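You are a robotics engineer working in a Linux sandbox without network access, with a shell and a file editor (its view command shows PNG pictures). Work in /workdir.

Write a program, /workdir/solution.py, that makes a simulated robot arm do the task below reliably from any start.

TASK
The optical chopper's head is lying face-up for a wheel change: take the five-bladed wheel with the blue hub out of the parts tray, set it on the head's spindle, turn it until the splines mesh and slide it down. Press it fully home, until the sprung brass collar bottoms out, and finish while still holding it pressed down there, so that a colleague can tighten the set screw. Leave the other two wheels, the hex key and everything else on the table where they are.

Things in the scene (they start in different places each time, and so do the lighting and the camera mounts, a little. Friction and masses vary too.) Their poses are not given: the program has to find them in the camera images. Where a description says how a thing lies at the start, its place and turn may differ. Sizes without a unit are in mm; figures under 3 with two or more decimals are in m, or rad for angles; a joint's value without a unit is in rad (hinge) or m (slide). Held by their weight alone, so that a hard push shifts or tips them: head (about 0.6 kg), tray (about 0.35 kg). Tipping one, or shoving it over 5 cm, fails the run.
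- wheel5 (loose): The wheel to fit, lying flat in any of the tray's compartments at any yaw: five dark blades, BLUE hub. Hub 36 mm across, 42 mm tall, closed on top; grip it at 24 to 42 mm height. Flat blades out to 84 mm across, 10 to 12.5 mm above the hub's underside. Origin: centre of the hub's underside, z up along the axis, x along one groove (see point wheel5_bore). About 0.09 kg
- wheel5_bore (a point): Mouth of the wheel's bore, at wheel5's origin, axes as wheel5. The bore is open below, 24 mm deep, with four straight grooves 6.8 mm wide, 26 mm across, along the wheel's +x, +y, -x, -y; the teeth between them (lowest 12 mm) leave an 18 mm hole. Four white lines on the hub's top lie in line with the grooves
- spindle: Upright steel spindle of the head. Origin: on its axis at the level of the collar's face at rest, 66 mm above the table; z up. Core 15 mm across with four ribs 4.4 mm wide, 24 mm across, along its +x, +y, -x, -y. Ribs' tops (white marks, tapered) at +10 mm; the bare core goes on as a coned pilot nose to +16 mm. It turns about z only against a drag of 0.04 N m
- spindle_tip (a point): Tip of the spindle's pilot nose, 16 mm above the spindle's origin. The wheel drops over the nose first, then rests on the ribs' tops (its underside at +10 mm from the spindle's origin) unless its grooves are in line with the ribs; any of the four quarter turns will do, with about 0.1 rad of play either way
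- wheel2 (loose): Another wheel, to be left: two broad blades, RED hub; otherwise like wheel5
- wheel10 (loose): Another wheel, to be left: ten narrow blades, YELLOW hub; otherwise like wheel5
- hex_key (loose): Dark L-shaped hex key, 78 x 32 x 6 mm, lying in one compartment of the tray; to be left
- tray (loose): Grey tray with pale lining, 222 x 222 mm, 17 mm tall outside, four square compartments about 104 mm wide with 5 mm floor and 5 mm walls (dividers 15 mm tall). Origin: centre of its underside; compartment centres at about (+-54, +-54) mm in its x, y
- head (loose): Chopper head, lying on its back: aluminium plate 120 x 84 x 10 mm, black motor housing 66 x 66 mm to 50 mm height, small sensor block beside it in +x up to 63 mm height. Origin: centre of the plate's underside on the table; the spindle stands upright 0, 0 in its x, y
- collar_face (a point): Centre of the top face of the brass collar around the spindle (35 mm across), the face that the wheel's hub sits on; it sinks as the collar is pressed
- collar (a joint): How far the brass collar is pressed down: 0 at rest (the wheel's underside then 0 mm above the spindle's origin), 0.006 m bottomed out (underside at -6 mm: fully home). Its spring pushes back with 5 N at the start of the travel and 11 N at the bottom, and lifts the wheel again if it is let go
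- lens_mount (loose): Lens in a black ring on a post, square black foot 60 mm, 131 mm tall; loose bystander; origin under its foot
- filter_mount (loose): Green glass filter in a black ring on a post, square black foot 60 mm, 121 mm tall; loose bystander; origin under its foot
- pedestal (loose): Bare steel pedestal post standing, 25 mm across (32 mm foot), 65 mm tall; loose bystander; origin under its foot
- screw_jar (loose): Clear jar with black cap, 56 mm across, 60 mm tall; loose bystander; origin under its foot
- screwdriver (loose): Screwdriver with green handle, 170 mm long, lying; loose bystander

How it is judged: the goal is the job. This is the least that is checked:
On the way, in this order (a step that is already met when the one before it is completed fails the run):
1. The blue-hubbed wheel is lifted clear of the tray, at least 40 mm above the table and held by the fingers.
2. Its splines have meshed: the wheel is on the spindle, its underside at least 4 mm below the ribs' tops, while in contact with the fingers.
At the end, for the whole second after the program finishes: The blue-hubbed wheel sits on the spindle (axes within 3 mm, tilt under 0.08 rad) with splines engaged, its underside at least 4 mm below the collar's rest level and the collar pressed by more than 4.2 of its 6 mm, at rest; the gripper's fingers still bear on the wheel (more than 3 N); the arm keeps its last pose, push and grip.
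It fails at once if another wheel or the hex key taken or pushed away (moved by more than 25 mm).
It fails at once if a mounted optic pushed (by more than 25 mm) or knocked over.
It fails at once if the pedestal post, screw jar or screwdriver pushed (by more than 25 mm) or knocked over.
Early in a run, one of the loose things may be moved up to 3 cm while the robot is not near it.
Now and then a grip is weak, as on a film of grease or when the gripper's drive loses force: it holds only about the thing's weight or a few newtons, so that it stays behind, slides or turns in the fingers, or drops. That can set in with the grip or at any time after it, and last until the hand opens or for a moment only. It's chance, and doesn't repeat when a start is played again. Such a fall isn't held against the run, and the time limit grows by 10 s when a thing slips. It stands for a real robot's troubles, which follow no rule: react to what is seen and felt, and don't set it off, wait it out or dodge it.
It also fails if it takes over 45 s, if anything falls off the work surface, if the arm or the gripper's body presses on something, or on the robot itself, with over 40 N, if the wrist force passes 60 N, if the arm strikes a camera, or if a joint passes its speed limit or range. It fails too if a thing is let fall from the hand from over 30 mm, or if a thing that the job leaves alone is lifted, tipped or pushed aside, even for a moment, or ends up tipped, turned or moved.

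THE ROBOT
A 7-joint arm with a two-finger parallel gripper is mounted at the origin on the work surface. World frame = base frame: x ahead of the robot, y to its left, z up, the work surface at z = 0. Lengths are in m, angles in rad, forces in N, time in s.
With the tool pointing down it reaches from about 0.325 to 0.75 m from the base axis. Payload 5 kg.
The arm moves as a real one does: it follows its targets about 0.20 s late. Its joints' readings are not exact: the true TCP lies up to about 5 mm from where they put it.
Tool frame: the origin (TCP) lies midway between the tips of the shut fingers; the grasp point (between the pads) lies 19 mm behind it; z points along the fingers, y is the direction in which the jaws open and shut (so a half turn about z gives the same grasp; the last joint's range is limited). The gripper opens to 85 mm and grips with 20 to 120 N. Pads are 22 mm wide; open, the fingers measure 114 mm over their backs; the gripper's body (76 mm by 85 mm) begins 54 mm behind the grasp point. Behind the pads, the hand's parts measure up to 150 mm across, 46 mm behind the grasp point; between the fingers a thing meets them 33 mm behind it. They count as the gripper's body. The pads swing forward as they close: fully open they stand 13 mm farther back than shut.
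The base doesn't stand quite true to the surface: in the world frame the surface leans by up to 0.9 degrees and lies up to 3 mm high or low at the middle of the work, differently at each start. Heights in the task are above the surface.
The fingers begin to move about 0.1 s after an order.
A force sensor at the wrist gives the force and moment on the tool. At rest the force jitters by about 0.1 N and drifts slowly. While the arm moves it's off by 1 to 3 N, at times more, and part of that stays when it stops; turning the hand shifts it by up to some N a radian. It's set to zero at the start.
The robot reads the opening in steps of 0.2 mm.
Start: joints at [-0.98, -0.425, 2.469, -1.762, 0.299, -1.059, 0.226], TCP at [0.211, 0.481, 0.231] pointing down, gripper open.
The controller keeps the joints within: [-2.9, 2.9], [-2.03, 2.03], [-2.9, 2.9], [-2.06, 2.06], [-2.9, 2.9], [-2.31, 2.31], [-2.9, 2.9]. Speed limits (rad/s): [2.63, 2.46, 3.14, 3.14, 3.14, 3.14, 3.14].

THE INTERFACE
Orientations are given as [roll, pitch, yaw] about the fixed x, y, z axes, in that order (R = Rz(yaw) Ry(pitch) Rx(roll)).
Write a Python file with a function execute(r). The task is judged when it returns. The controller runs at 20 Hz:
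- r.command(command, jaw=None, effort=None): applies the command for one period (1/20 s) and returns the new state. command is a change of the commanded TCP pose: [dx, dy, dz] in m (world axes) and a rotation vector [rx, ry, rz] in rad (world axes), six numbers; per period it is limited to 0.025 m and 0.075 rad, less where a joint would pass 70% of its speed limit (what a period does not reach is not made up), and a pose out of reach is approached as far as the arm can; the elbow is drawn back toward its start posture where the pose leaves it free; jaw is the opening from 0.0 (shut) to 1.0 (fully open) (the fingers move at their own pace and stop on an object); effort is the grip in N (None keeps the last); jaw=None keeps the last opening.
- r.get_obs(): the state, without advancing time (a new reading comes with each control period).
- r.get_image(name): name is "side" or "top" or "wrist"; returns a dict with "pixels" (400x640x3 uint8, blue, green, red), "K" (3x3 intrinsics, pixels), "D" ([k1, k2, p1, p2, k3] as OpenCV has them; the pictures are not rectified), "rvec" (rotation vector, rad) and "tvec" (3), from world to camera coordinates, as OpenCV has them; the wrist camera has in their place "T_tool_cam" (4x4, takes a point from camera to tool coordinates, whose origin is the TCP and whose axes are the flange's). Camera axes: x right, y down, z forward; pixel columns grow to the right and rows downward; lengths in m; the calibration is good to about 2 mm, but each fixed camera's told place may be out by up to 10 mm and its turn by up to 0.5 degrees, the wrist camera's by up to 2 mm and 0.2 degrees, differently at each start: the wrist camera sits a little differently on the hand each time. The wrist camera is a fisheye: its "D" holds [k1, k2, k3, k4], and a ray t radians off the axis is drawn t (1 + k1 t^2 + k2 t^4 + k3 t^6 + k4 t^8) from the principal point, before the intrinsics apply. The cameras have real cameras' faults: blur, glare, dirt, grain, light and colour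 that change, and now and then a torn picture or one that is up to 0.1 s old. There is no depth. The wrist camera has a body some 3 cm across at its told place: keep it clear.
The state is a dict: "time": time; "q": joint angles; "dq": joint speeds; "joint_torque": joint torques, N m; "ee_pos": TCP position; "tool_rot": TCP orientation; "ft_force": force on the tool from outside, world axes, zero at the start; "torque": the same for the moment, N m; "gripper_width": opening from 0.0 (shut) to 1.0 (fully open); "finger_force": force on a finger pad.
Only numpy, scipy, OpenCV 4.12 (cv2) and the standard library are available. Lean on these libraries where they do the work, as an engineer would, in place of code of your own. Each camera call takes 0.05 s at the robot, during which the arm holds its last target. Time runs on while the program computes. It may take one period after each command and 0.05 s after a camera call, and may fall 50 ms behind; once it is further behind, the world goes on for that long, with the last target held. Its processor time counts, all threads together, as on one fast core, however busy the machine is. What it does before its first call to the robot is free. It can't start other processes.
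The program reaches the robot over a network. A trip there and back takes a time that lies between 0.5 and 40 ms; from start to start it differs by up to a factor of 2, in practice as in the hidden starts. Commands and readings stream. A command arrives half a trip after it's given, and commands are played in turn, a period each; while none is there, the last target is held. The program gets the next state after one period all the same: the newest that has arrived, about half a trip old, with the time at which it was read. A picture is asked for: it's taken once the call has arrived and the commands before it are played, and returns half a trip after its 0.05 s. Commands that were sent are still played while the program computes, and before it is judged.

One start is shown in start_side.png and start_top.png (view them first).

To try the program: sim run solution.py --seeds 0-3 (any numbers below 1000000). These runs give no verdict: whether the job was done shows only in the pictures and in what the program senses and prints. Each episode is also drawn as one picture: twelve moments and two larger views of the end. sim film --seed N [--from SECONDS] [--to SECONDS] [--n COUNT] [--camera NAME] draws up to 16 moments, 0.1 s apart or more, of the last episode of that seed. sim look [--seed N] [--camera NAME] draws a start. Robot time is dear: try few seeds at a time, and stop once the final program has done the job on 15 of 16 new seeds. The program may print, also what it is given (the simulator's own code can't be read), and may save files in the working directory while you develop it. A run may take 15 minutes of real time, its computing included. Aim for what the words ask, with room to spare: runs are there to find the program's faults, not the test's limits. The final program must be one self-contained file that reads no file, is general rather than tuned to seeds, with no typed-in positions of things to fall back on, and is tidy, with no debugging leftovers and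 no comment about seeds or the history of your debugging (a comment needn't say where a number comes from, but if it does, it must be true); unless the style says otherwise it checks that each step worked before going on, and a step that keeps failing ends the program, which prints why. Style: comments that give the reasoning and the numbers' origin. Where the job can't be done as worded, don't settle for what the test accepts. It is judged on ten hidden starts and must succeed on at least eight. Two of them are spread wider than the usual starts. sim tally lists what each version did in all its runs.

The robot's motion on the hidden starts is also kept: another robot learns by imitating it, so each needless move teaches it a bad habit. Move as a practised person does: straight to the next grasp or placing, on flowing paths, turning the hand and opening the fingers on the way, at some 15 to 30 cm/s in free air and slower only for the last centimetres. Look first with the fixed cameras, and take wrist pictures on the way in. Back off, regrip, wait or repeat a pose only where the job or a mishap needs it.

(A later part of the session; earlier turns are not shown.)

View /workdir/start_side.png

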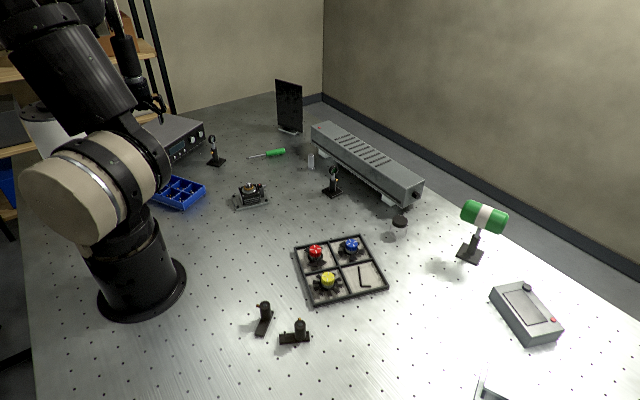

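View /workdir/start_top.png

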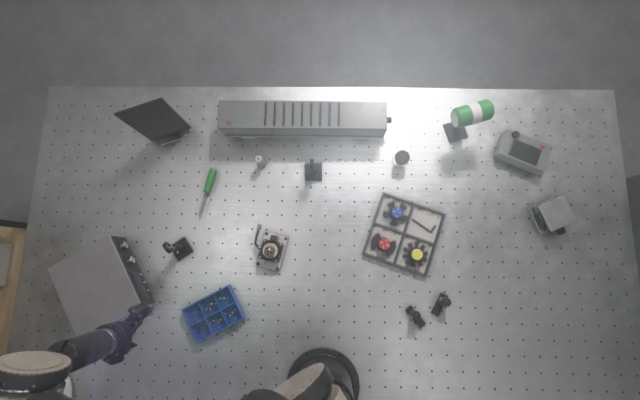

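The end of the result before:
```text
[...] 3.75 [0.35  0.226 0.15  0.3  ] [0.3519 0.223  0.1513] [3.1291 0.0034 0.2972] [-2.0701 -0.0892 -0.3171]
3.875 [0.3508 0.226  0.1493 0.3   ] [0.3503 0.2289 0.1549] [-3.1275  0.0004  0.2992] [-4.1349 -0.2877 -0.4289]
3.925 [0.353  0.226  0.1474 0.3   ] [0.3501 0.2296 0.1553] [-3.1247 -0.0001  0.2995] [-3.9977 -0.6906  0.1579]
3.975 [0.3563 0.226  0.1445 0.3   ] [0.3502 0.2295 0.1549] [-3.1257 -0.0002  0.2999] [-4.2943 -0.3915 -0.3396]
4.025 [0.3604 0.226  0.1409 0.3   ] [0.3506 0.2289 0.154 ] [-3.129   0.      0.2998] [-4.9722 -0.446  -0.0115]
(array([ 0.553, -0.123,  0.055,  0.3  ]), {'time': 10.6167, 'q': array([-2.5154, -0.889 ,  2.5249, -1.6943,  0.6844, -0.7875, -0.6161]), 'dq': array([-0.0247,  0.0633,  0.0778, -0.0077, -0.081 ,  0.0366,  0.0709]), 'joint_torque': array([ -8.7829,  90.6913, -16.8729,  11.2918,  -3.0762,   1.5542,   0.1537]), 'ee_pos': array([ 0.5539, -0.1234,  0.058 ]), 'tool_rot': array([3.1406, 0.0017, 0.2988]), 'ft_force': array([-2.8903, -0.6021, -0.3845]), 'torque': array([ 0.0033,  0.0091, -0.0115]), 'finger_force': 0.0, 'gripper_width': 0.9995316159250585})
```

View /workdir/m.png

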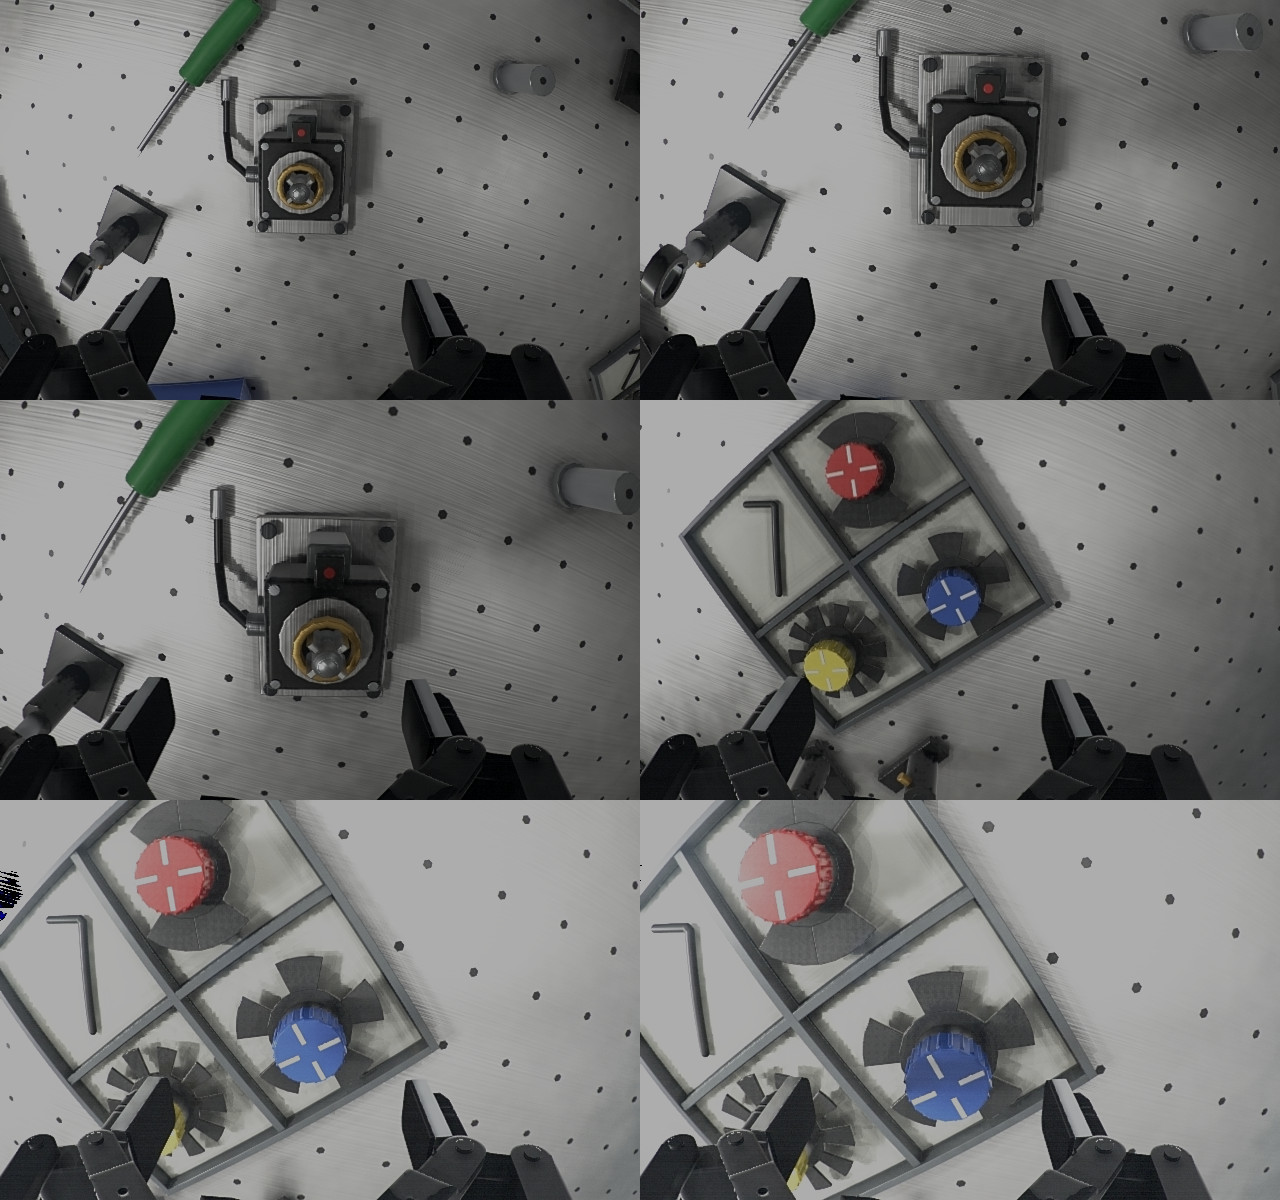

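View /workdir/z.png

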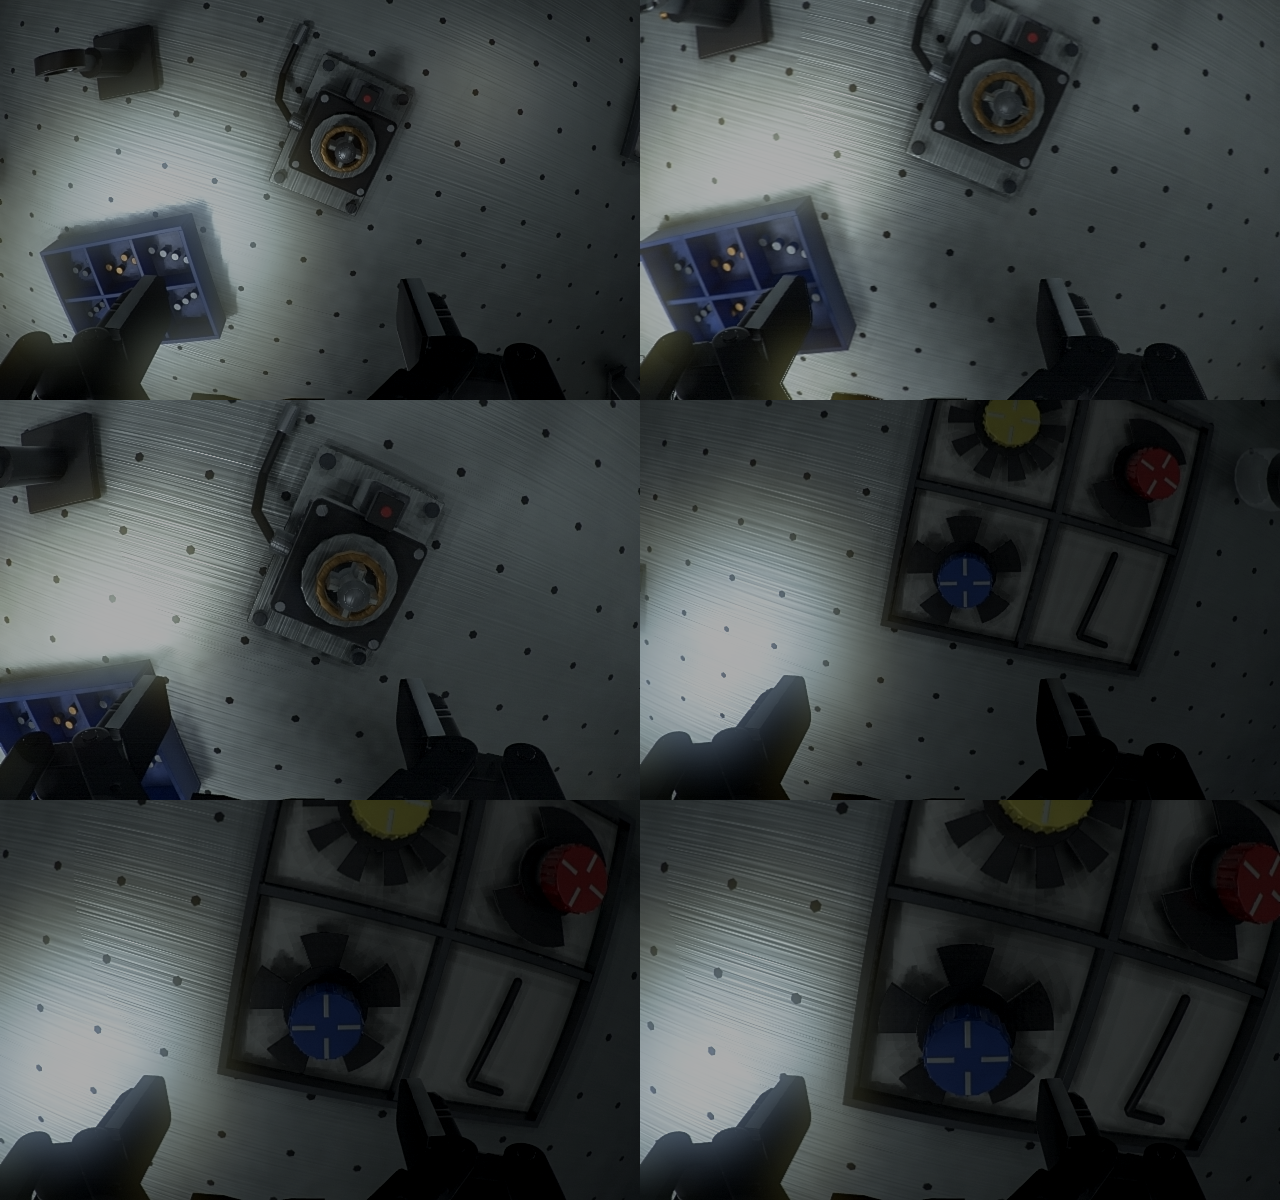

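```bash
cd /workdir; cat > t4.py <<'E'
import pickle,numpy as np,cv2
np.set_printoptions(precision=3,suppress=True,linewidth=200)
out=[]
for k,pp in ((57126,[(298,188),(346,160),(327,248),(308,270)]),(317648,[(345,148),(365,100),(350,180),(327,250)])):
    L,I=pickle.load(open(f'data/e_{k}.pkl','rb'))
    for c,o in L[::5]: print('%.2f'%o['time'],c,(o['ee_pos']-c[:3])*1e3,o['q'],o['ft_force'].round(1))
    S=[i for i in I if i[0]=='st'];S=S[:3]+S[-1:]
    row=[]
    for s,(u,v) in zip(S,pp):
        c=s[2]['pixels'][v-75:v+75,u-75:u+75].astype(float);c=np.clip(c/np.percentile(c,99.8)*255,0,255).astype(np.uint8)
        row.append(cv2.resize(c,None,fx=3,fy=3,interpolation=cv2.INTER_CUBIC))
    out.append(np.hstack(row))
cv2.imwrite('m.png',np.vstack(out))
E
python3 t4.py
```

View /workdir/m.png

View /workdir/pics/film_4_1.png

```text
0.11 [0.211 0.48  0.231 1.156] [-0.822  0.4    0.03 ] [-0.98  -0.425  2.47  -1.763  0.299 -1.059  0.226] [-0.   0.1  0. ]
0.36 [0.237 0.468 0.23  1.094] [-22.797  10.53    0.926] [-0.988 -0.425  2.468 -1.763  0.301 -1.059  0.225] [-1.4  1.7  0.6]
0.68 [0.291 0.444 0.229 0.967] [-35.647  16.46    1.214] [-1.068 -0.44   2.451 -1.758  0.316 -1.058  0.22 ] [-1.5  0.4  0.2]
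0.93 [0.36  0.412 0.227 0.8  ] [-56.749  27.936   2.483] [-1.181 -0.471  2.441 -1.728  0.342 -1.065  0.21 ] [ 0.6 -0.9 -1.8]
1.24 [0.435 0.378 0.224 0.623] [-55.804  26.903   2.483] [-1.374 -0.541  2.44  -1.648  0.383 -1.093  0.202] [ 0.6  0.6 -0.3]
1.56 [0.502 0.347 0.222 0.462] [-37.075  15.934   0.83 ] [-1.609 -0.648  2.455 -1.501  0.428 -1.148  0.216] [ 3.1 -1.4  0.2]
1.81 [0.551 0.325 0.221 0.345] [-37.209  18.108   2.287] [-1.746 -0.718  2.471 -1.38   0.453 -1.197  0.246] [ 3.5 -1.3 -1.2]
2.13 [0.57  0.316 0.22  0.3  ] [-9.44   0.83  -1.744] [-1.879 -0.793  2.491 -1.252  0.468 -1.249  0.29 ] [ 4.2 -3.2 -0.2]
2.38 [0.57  0.316 0.22  0.3  ] [-1.508  1.422  0.568] [-1.905 -0.801  2.507 -1.219  0.464 -1.262  0.309] [ 4.3 -3.5 -0.7]
2.70 [0.568 0.316 0.216 0.3  ] [1.398 1.154 4.375] [-1.913 -0.797  2.524 -1.215  0.45  -1.263  0.321] [ 4.6 -3.1 -0.8]
2.95 [0.55  0.316 0.185 0.3  ] [15.239 -1.422 24.286] [-1.906 -0.791  2.536 -1.257  0.445 -1.225  0.325] [ 5.7 -3.3  1. ]
3.20 [0.532 0.316 0.154 0.3  ] [14.613 -0.114 24.893] [-1.869 -0.781  2.556 -1.37   0.446 -1.122  0.328] [ 4.1 -4.  -0.3]
3.45 [0.53  0.316 0.15  0.3  ] [1.94  0.695 4.622] [-1.844 -0.78   2.575 -1.448  0.451 -1.046  0.332] [ 3.8 -3.2  0.3]
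3.70 [0.53  0.316 0.15  0.3  ] [0.243 0.705 0.672] [-1.844 -0.778  2.585 -1.46   0.447 -1.032  0.338] [ 4.4 -3.2 -0.3]
4.02 [0.545 0.316 0.137 0.3  ] [-12.963   1.043  12.581] [-1.853 -0.778  2.596 -1.456  0.441 -1.029  0.342] [ 3.7 -2.4  0.6]
4.27 [0.567 0.316 0.118 0.3  ] [-16.213   0.273  15.297] [-1.904 -0.831  2.623 -1.398  0.441 -1.027  0.33 ] [ 5.  -4.4  0.5]
4.52 [0.57  0.316 0.115 0.3  ] [-2.373 -3.79  -1.528] [-1.952 -0.888  2.646 -1.344  0.442 -1.027  0.322] [ 5.  -3.5 -0.9]
4.77 [0.57  0.316 0.115 0.3  ] [-0.258  1.609  1.945] [-1.955 -0.883  2.652 -1.334  0.44  -1.028  0.322] [ 4.1 -4.  -0.1]
5.08 [0.57  0.316 0.143 0.3  ] [ -1.032   0.263 -24.563] [-1.957 -0.881  2.655 -1.33   0.433 -1.038  0.326] [ 4.4 -3.3 -1.7]
5.33 [0.57  0.316 0.184 0.3  ] [  0.598  -0.472 -31.569] [-1.952 -0.84   2.635 -1.3    0.416 -1.106  0.34 ] [ 4.8 -3.4 -1.1]
5.65 [0.568 0.305 0.19  0.3  ] [ 2.773 11.47  -0.488] [-1.946 -0.797  2.618 -1.264  0.399 -1.177  0.353] [ 3.8 -3.3  0.4]
5.97 [0.557 0.246 0.188 0.3  ] [ 5.832 39.129 -1.819] [-1.948 -0.755  2.615 -1.355  0.387 -1.142  0.32 ] [ 6.  -3.2  1.6]
6.28 [0.539 0.149 0.185 0.3  ] [ 9.868 56.811 -0.124] [-1.976 -0.643  2.6   -1.559  0.362 -1.048  0.225] [ 1.9 -5.  -0.1]
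6.53 [0.516 0.029 0.181 0.3  ] [17.988 96.837  2.201] [-2.031 -0.55   2.586 -1.716  0.337 -0.976  0.122] [ 1.8 -4.5 -0. ]
6.85 [ 0.493 -0.096  0.178  0.3  ] [ 20.13  100.919   4.067] [-2.178 -0.453  2.573 -1.866  0.306 -0.908 -0.058] [ 6.9 -2.7  2.1]
7.17 [ 0.471 -0.212  0.174  0.3  ] [17.194 86.889  3.571] [-2.428 -0.434  2.582 -1.903  0.293 -0.885 -0.292] [ 3.3 -1.6  1. ]
7.49 [ 0.454 -0.303  0.172  0.3  ] [10.649 60.246  1.742] [-2.716 -0.492  2.616 -1.828  0.302 -0.905 -0.53 ] [ 3.6 -2.9  1.4]
7.81 [ 0.445 -0.353  0.17   0.3  ] [ 3.152 27.824  1.472] [-2.875 -0.605  2.532 -1.71   0.408 -0.958 -0.788] [ 5.2 -3.9 -0.5]
8.06 [ 0.444 -0.358  0.17   0.3  ] [-1.632  6.496 -1.887] [-2.889 -0.702  2.414 -1.653  0.526 -1.001 -0.946] [ 4.8 -3.3 -0.6]
8.31 [ 0.444 -0.358  0.17   0.3  ] [ 0.694  4.946 -0.395] [-2.89  -0.714  2.393 -1.641  0.554 -1.012 -0.981] [ 4.3 -3.5  0. ]
8.62 [ 0.444 -0.358  0.147  0.3  ] [ 2.61   4.354 22.073] [-2.892 -0.719  2.387 -1.64   0.569 -1.008 -0.995] [ 4.7 -4.6 -0.2]
8.88 [ 0.444 -0.358  0.106  0.3  ] [ 2.015  4.44  33.082] [-2.893 -0.797  2.364 -1.655  0.661 -0.968 -1.07 ] [ 4.1 -3.2 -1.4]
9.12 [ 0.444 -0.358  0.09   0.3  ] [-1.01   3.523 10.276] [-2.895 -0.91   2.329 -1.663  0.789 -0.936 -1.172] [ 5.  -3.5  0.3]
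9.38 [ 0.444 -0.358  0.09   0.3  ] [-0.626  3.316 -0.324] [-2.895 -0.942  2.317 -1.665  0.833 -0.928 -1.207] [ 4.7 -3.1 -0.2]
9.69 [ 0.444 -0.358  0.082  0.3  ] [2.168 3.789 9.361] [-2.896 -0.937  2.315 -1.665  0.84  -0.926 -1.213] [ 4.8 -3.7 -0. ]
9.94 [ 0.444 -0.358  0.059  0.3  ] [ 1.559  3.959 19.414] [-2.896 -0.981  2.299 -1.665  0.896 -0.923 -1.256] [ 4.2 -2.4 -0.6]
10.19 [ 0.444 -0.358  0.055  0.3  ] [-2.796  2.5    0.909] [-2.896 -1.054  2.275 -1.663  0.971 -0.923 -1.312] [ 4.1 -2.4 -0.5]
10.44 [ 0.444 -0.358  0.055  0.3  ] [1.254 3.372 1.305] [-2.897 -1.054  2.271 -1.661  0.986 -0.923 -1.323] [ 4.4 -2.3 -0. ]
0.12 [0.211 0.48  0.231 1.156] [-0.407  0.595  0.036] [-0.98  -0.425  2.47  -1.763  0.299 -1.059  0.226] [ 0.1 -0.   0. ]
0.37 [0.224 0.462 0.23  1.094] [-10.973  15.28    0.092] [-0.98  -0.422  2.464 -1.771  0.299 -1.056  0.232] [-0.8  0.3 -0.1]
0.69 [0.251 0.424 0.229 0.967] [-18.751  27.446   2.439] [-0.971 -0.378  2.416 -1.836  0.291 -1.034  0.273] [-0.6  0.7 -1. ]
0.94 [0.285 0.374 0.226 0.8  ] [-28.326  41.184   1.914] [-0.963 -0.337  2.35  -1.911  0.279 -1.009  0.325] [-1.8  0.9 -0.3]
1.27 [0.323 0.322 0.224 0.623] [-30.441  43.814   2.527] [-0.964 -0.281  2.245 -1.995  0.266 -0.983  0.383] [-1.4  1.   0.4]
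1.59 [0.356 0.274 0.222 0.462] [-20.159  30.217   2.031] [-1.019 -0.283  2.115 -2.044  0.296 -0.967  0.381] [-3.2  0.8 -1.4]
1.84 [0.381 0.239 0.221 0.345] [-20.481  30.27    1.31 ] [-1.096 -0.313  2.078 -2.05   0.331 -0.963  0.364] [-2.8  0.   3.1]
2.17 [0.39  0.226 0.22  0.3  ] [-5.849  7.719  0.372] [-1.199 -0.325  2.078 -2.049  0.347 -0.961  0.369] [-2.6  0.4 -0.5]
2.42 [0.39  0.226 0.22  0.3  ] [-0.872  1.381  0.244] [-1.223 -0.328  2.082 -2.046  0.35  -0.96   0.372] [-3.6 -0.7 -0.1]
2.75 [0.388 0.226 0.216 0.3  ] [1.832 0.888 4.103] [-1.225 -0.328  2.083 -2.046  0.351 -0.96   0.373] [-3.8 -0.5 -0.1]
3.00 [0.37  0.226 0.185 0.3  ] [10.915  5.616 26.88 ] [-1.23  -0.388  2.047 -2.053  0.458 -0.947  0.264] [-4.4 -1.2  0.1]
3.25 [0.352 0.226 0.154 0.3  ] [ 7.529  0.181 28.087] [-1.277 -0.725  1.894 -2.059  0.851 -1.025 -0.129] [-3.   0.6 -1.5]
3.50 [0.35  0.226 0.15  0.3  ] [  4.112 -10.882   4.844] [-1.352 -1.118  1.709 -2.061  1.179 -1.242 -0.452] [-4.3 -0.5 -0.9]
3.75 [0.35  0.226 0.15  0.3  ] [ 1.855 -2.981  1.283] [-1.368 -1.172  1.673 -2.061  1.244 -1.298 -0.518] [-2.1 -0.1 -0.3]
4.08 [0.365 0.226 0.137 0.3  ] [-13.495   2.252  15.405] [-1.372 -1.163  1.673 -2.06   1.255 -1.304 -0.527] [-4.5  0.   0.1]
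4.33 [0.387 0.226 0.118 0.3  ] [-16.922  -0.391  17.34 ] [-1.422 -1.193  1.722 -2.03   1.283 -1.279 -0.538] [-3.5 -0.7  0.2]
4.58 [0.39  0.226 0.115 0.3  ] [-1.905 -2.433  5.092] [-1.473 -1.213  1.765 -1.998  1.307 -1.257 -0.546] [-2.6 -0.7  0.5]
4.83 [0.39  0.226 0.115 0.3  ] [ 0.552 -0.374  2.983] [-1.476 -1.215  1.771 -1.992  1.312 -1.253 -0.547] [-3.5 -0.2  0.1]
5.15 [0.39  0.226 0.143 0.3  ] [  0.462  -0.488 -22.65 ] [-1.475 -1.212  1.767 -1.988  1.304 -1.258 -0.543] [-3.5 -0.9 -0.1]
5.40 [0.39  0.226 0.184 0.3  ] [  1.395   0.132 -30.132] [-1.462 -1.171  1.698 -1.957  1.237 -1.313 -0.508] [-4.3 -1.6 -1. ]
5.73 [0.393 0.22  0.19  0.3  ] [-1.57   6.465  0.652] [-1.449 -1.124  1.631 -1.917  1.168 -1.373 -0.471] [-3.9 -0.1  0.4]
6.06 [0.407 0.19  0.188 0.3  ] [-8.52  19.762  3.074] [-1.482 -1.118  1.634 -1.919  1.155 -1.366 -0.501] [-3.  -1.3  1.2]
6.38 [0.43  0.139 0.185 0.3  ] [-12.435  29.062   4.146] [-1.576 -1.089  1.661 -1.926  1.137 -1.334 -0.585] [-4.3 -0.5 -0.4]
6.63 [0.459 0.078 0.181 0.3  ] [-23.041  50.69    5.297] [-1.672 -1.066  1.691 -1.92   1.12  -1.305 -0.658] [-3.4 -0.7  0.4]
6.97 [0.49  0.013 0.178 0.3  ] [-23.171  50.439   5.606] [-1.841 -1.034  1.75  -1.882  1.089 -1.265 -0.753] [-5.9  1.1  1.3]
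7.30 [ 0.518 -0.048  0.174  0.3  ] [-20.621  41.519   5.267] [-2.026 -0.996  1.836 -1.811  1.038 -1.223 -0.811] [-4.3 -2.3 -0.8]
7.62 [ 0.54  -0.095  0.172  0.3  ] [-15.404  28.52    4.214] [-2.196 -0.956  1.945 -1.72   0.965 -1.183 -0.822] [-5.4 -1.3 -0.3]
7.95 [ 0.552 -0.12   0.17   0.3  ] [-7.502 11.894  2.844] [-2.323 -0.929  2.042 -1.638  0.894 -1.159 -0.806] [-2.2 -0.8  0.9]
8.20 [ 0.553 -0.123  0.17   0.3  ] [-1.139  2.281  2.026] [-2.362 -0.911  2.091 -1.61   0.851 -1.143 -0.783] [-3.3  0.2 -0.3]
8.45 [ 0.553 -0.123  0.17   0.3  ] [1.437 1.14  3.055] [-2.373 -0.878  2.134 -1.608  0.807 -1.121 -0.749] [-3.3 -0.4 -0.2]
8.78 [ 0.553 -0.123  0.147  0.3  ] [ 1.563 -0.29  23.249] [-2.382 -0.852  2.179 -1.617  0.768 -1.092 -0.716] [-3.1 -0.6  0.3]
9.03 [ 0.553 -0.123  0.106  0.3  ] [ 1.388  0.132 35.966] [-2.406 -0.861  2.254 -1.644  0.763 -1.018 -0.706] [-3.8 -1.3 -0.5]
9.28 [ 0.553 -0.123  0.09   0.3  ] [-0.164 -0.993 14.438] [-2.441 -0.891  2.339 -1.668  0.768 -0.932 -0.701] [-3.1 -0.3  0.1]
9.53 [ 0.553 -0.123  0.09   0.3  ] [ 0.262 -1.069  3.156] [-2.457 -0.889  2.383 -1.677  0.751 -0.895 -0.683] [-4.  -0.6 -0. ]
9.87 [ 0.553 -0.123  0.082  0.3  ] [ 1.441  0.271 10.861] [-2.467 -0.868  2.415 -1.681  0.72  -0.878 -0.655] [-3.6 -0.7  0.5]
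10.12 [ 0.553 -0.123  0.059  0.3  ] [ 1.612  0.568 21.765] [-2.483 -0.876  2.454 -1.686  0.71  -0.845 -0.644] [-3.2 -1.   1.3]
10.37 [ 0.553 -0.123  0.055  0.3  ] [-0.795 -1.576  4.522] [-2.507 -0.898  2.502 -1.692  0.703 -0.802 -0.633] [-3.4 -1.1  0.2]
10.62 [ 0.553 -0.123  0.055  0.3  ] [ 0.879 -0.375  2.98 ] [-2.515 -0.889  2.525 -1.694  0.684 -0.787 -0.616] [-2.9 -0.6 -0.4]
```

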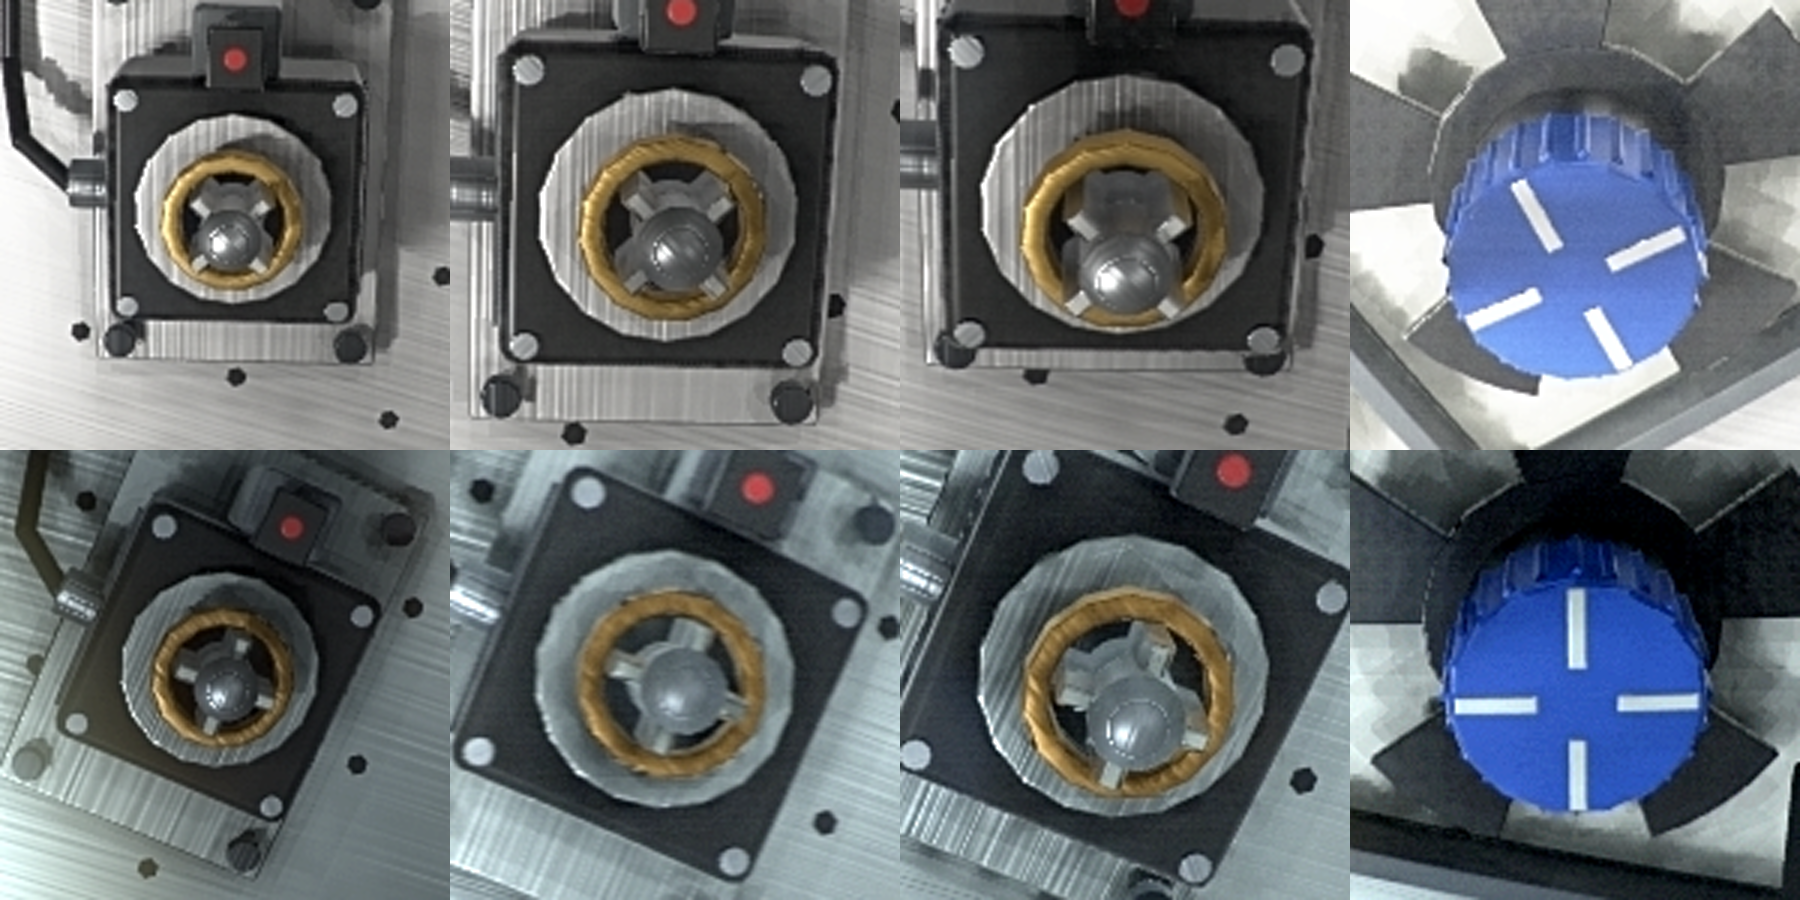

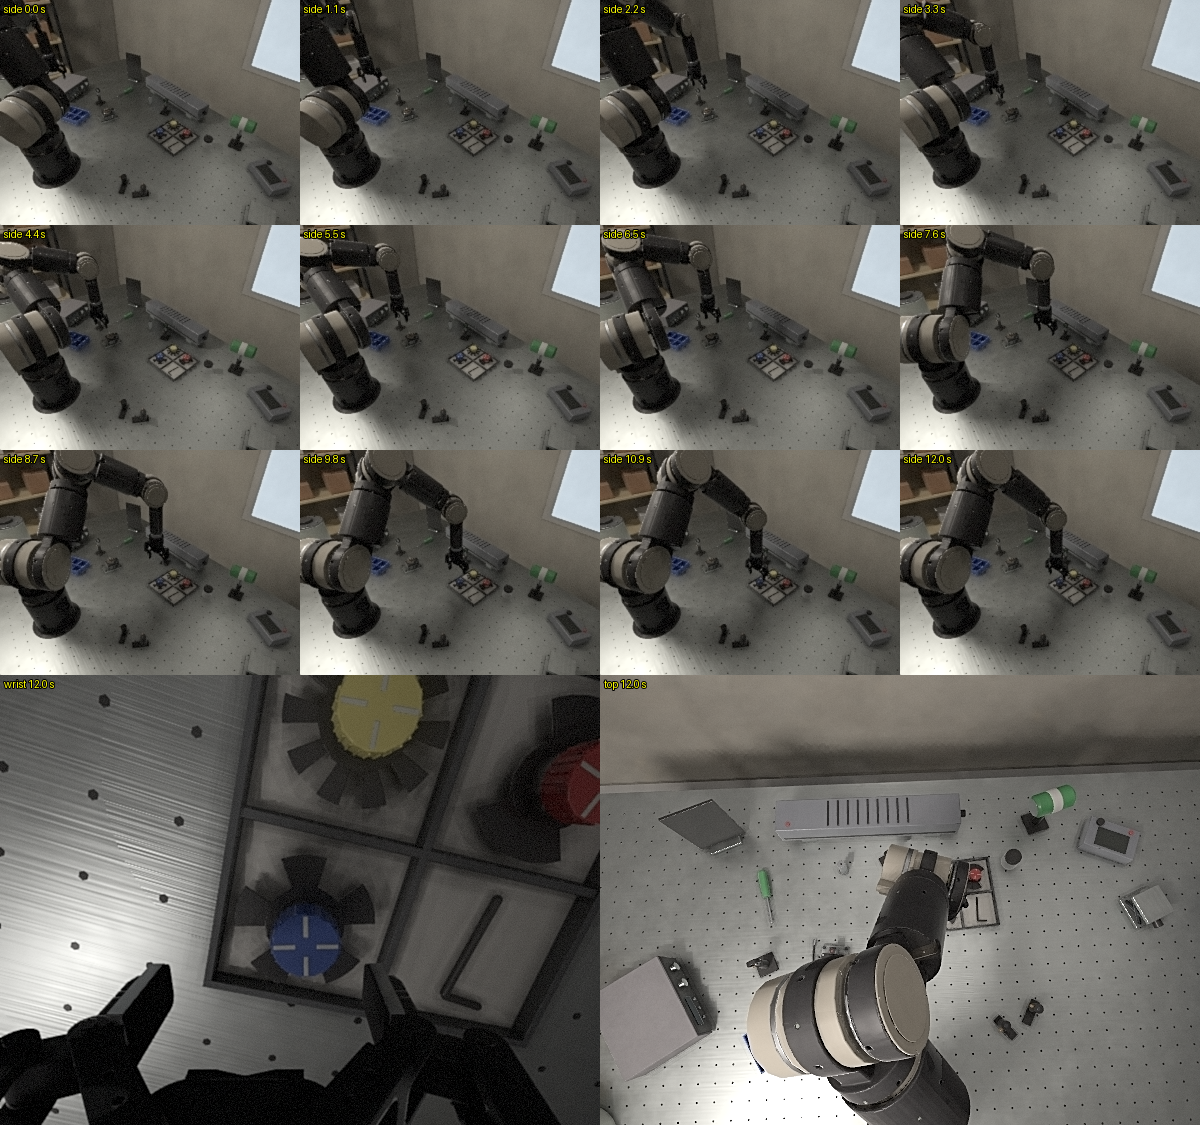

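```bash
cd /workdir; cat > t5.py <<'E'
import pickle,numpy as np,cv2
from scipy.spatial.transform import Rotation as Ro
from scipy.optimize import least_squares
from scipy import signal
np.set_printoptions(precision=4,suppress=True,linewidth=200)
D=[pickle.load(open(f'data/e_{k}.pkl','rb')) for k in (57126,317648)]
# lag model
L=D[0][0][:125]; t=np.array([o['time'] for c,o in L]); C=np.array([c[:3] for c,o in L]); E=np.array([o['ee_pos'] for c,o in L])
tt=np.arange(0,t[-1]+.01,.002)
def sim(p):
    u=C[np.clip(np.searchsorted(t-.05,tt,'right')-1,0,None)]-C[0]
    b,a=signal.bilinear([p[1]**2],[1,2*p[2]*p[1],p[1]**2],500)
    y=signal.lfilter(b,a,u,axis=0)+C[0]
    return (np.stack([np.interp(t-p[0],tt,y[:,i]) for i in range(3)],1)-E).ravel()
s=least_squares(sim,[.03,10,.9]);print('lag',s.x,s.fun.std(),abs(s.fun).max())
# kinematics
O=[o for d in D for c,o in d[0][::3]];Q=np.array([o['q'] for o in O]);P=np.array([o['ee_pos'] for o in O]);RR=Ro.from_euler('xyz',[o['tool_rot'] for o in O])
import itertools
best=[]
for sg in itertools.product((1,-1),repeat=6):
  for ax in (0,1):
    A=[np.eye(3)[2 if i%2==0 else ax]*((1,)+sg)[i] for i in range(7)]
    R=Ro.identity(len(Q));Rs=[]
    for i in range(7): R=R*Ro.from_rotvec(Q[:,i:i+1]*A[i]);Rs.append(R.as_matrix())
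    d=R.inv()*RR;best.append(((d*d.mean().inv()).magnitude().mean(),sg,ax,Rs,d.mean().as_rotvec()))
best.sort(key=lambda b:b[0])
for b in best[:4]:
    M=np.concatenate([np.tile(np.eye(3),(len(Q),1,1))]+b[3],2).reshape(-1,24);x=np.linalg.lstsq(M,P.ravel(),rcond=1e-6)[0]
    print(b[:3],b[4],(M@x-P.ravel()).std());print(x.reshape(8,3).T)
# rectified close-ups
def rect(s,c,half=.05,res=.000125):
    im=s[2];o=s[3];T=np.eye(4);T[:3,:3]=Ro.from_euler('xyz',o['tool_rot']).as_matrix();T[:3,3]=o['ee_pos'];T=T@im['T_tool_cam']
    if len(c)==3:
        d=T[:3,:3]@np.r_[cv2.fisheye.undistortPoints(np.array([[c[:2]]],float),im['K'],im['D']).ravel(),1];c=T[:3,3]+d*(c[2]-T[2,3])/d[2];print(c)
    a=np.arange(-half,half,res);X,Y=np.meshgrid(a,a);Pp=(np.stack([X,Y,0*X],-1)+c-T[:3,3])@T[:3,:3]
    uv=cv2.fisheye.projectPoints(Pp.reshape(1,-1,3),np.zeros(3),np.zeros(3),im['K'],im['D'])[0].reshape(*X.shape,2).astype('f4')
    r=cv2.remap(im['pixels'],uv,None,cv2.INTER_CUBIC);return np.clip(r*(255/np.percentile(r,99.8)),0,255).astype('u1')
S=[i for i in D[0][1] if i[0]=='st'];S1=[i for i in D[1][1] if i[0]=='st']
cv2.imwrite('m.png',np.hstack([rect(S[1],(343,154,.05)),rect(S1[-1],(327,260,.047),.025,.0000625)]))
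M=[i[2]['pixels'] for d in D for i in d[1] if i[0]=='mv']
cv2.imwrite('z.png',np.vstack([np.hstack([M[j] for j in r]) for r in ((1,2,5),(7,8,9),(13,15,18))]))
E
python3 t5.py
```

View /workdir/m.png

View /workdir/z.png

```text
lag [ 0.1035 13.5763  0.8651] 0.0014743372471995348 0.005977475405061508
(np.float64(4.860736278068285e-16), (1, 1, -1, 1, -1, 1), 1) [-0.      0.     -3.1414] 3.607618987702429e-16
[[-0.      0.      0.     -0.      0.     -0.      0.     -0.    ]
 [ 0.      0.0553  0.0553 -0.0478 -0.0478 -0.0346 -0.0346  0.    ]
 [ 0.1813  0.1813  0.2106  0.2106  0.1701  0.1701  0.1865  0.1865]]
(np.float64(0.006320821621548265), (-1, 1, 1, 1, 1, 1), 0) [ 0.0012 -0.0016  0.0002] 0.02648832195777202
[[ 0.102  -0.2339 -0.2339  0.0777  0.0777 -0.0384 -0.0384 -0.0618]
 [-0.0057  0.5942 -0.4646 -0.2606  0.3148 -0.1194  0.478  -0.0438]
 [-0.0382 -0.0382  0.1562  0.1562  0.2326  0.2326 -0.2414 -0.2414]]
(np.float64(0.006320821621548355), (1, 1, -1, 1, -1, 1), 0) [-0.0016 -0.0012  0.0002] 0.02499058179179035
[[ 0.0917 -0.2356 -0.2356  0.0402  0.0402 -0.021  -0.021  -0.0472]
 [-0.0024  0.1699 -0.1002 -0.2557  0.3661  0.1124 -0.1109 -0.0516]
 [ 0.2122  0.2122 -0.0368 -0.0368  0.0305  0.0305  0.2204  0.2204]]
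(np.float64(0.008938856440087075), (-1, 1, 1, 1, 1, 1), 1) [-0.0043  0.0005 -3.1414] 0.01037061322933889
[[ 0.0033 -0.4243  0.3645  0.0049  0.0513  0.2319 -0.5889 -0.0078]
 [ 0.0103  0.0569  0.0569 -0.0104 -0.0104 -0.052  -0.052  -0.0146]
 [-0.0073 -0.0073 -0.0912 -0.0912  0.093   0.093  -0.2075 -0.2075]]
[0.5651 0.2998 0.05  ]
[ 0.5621 -0.137   0.047 ]
```

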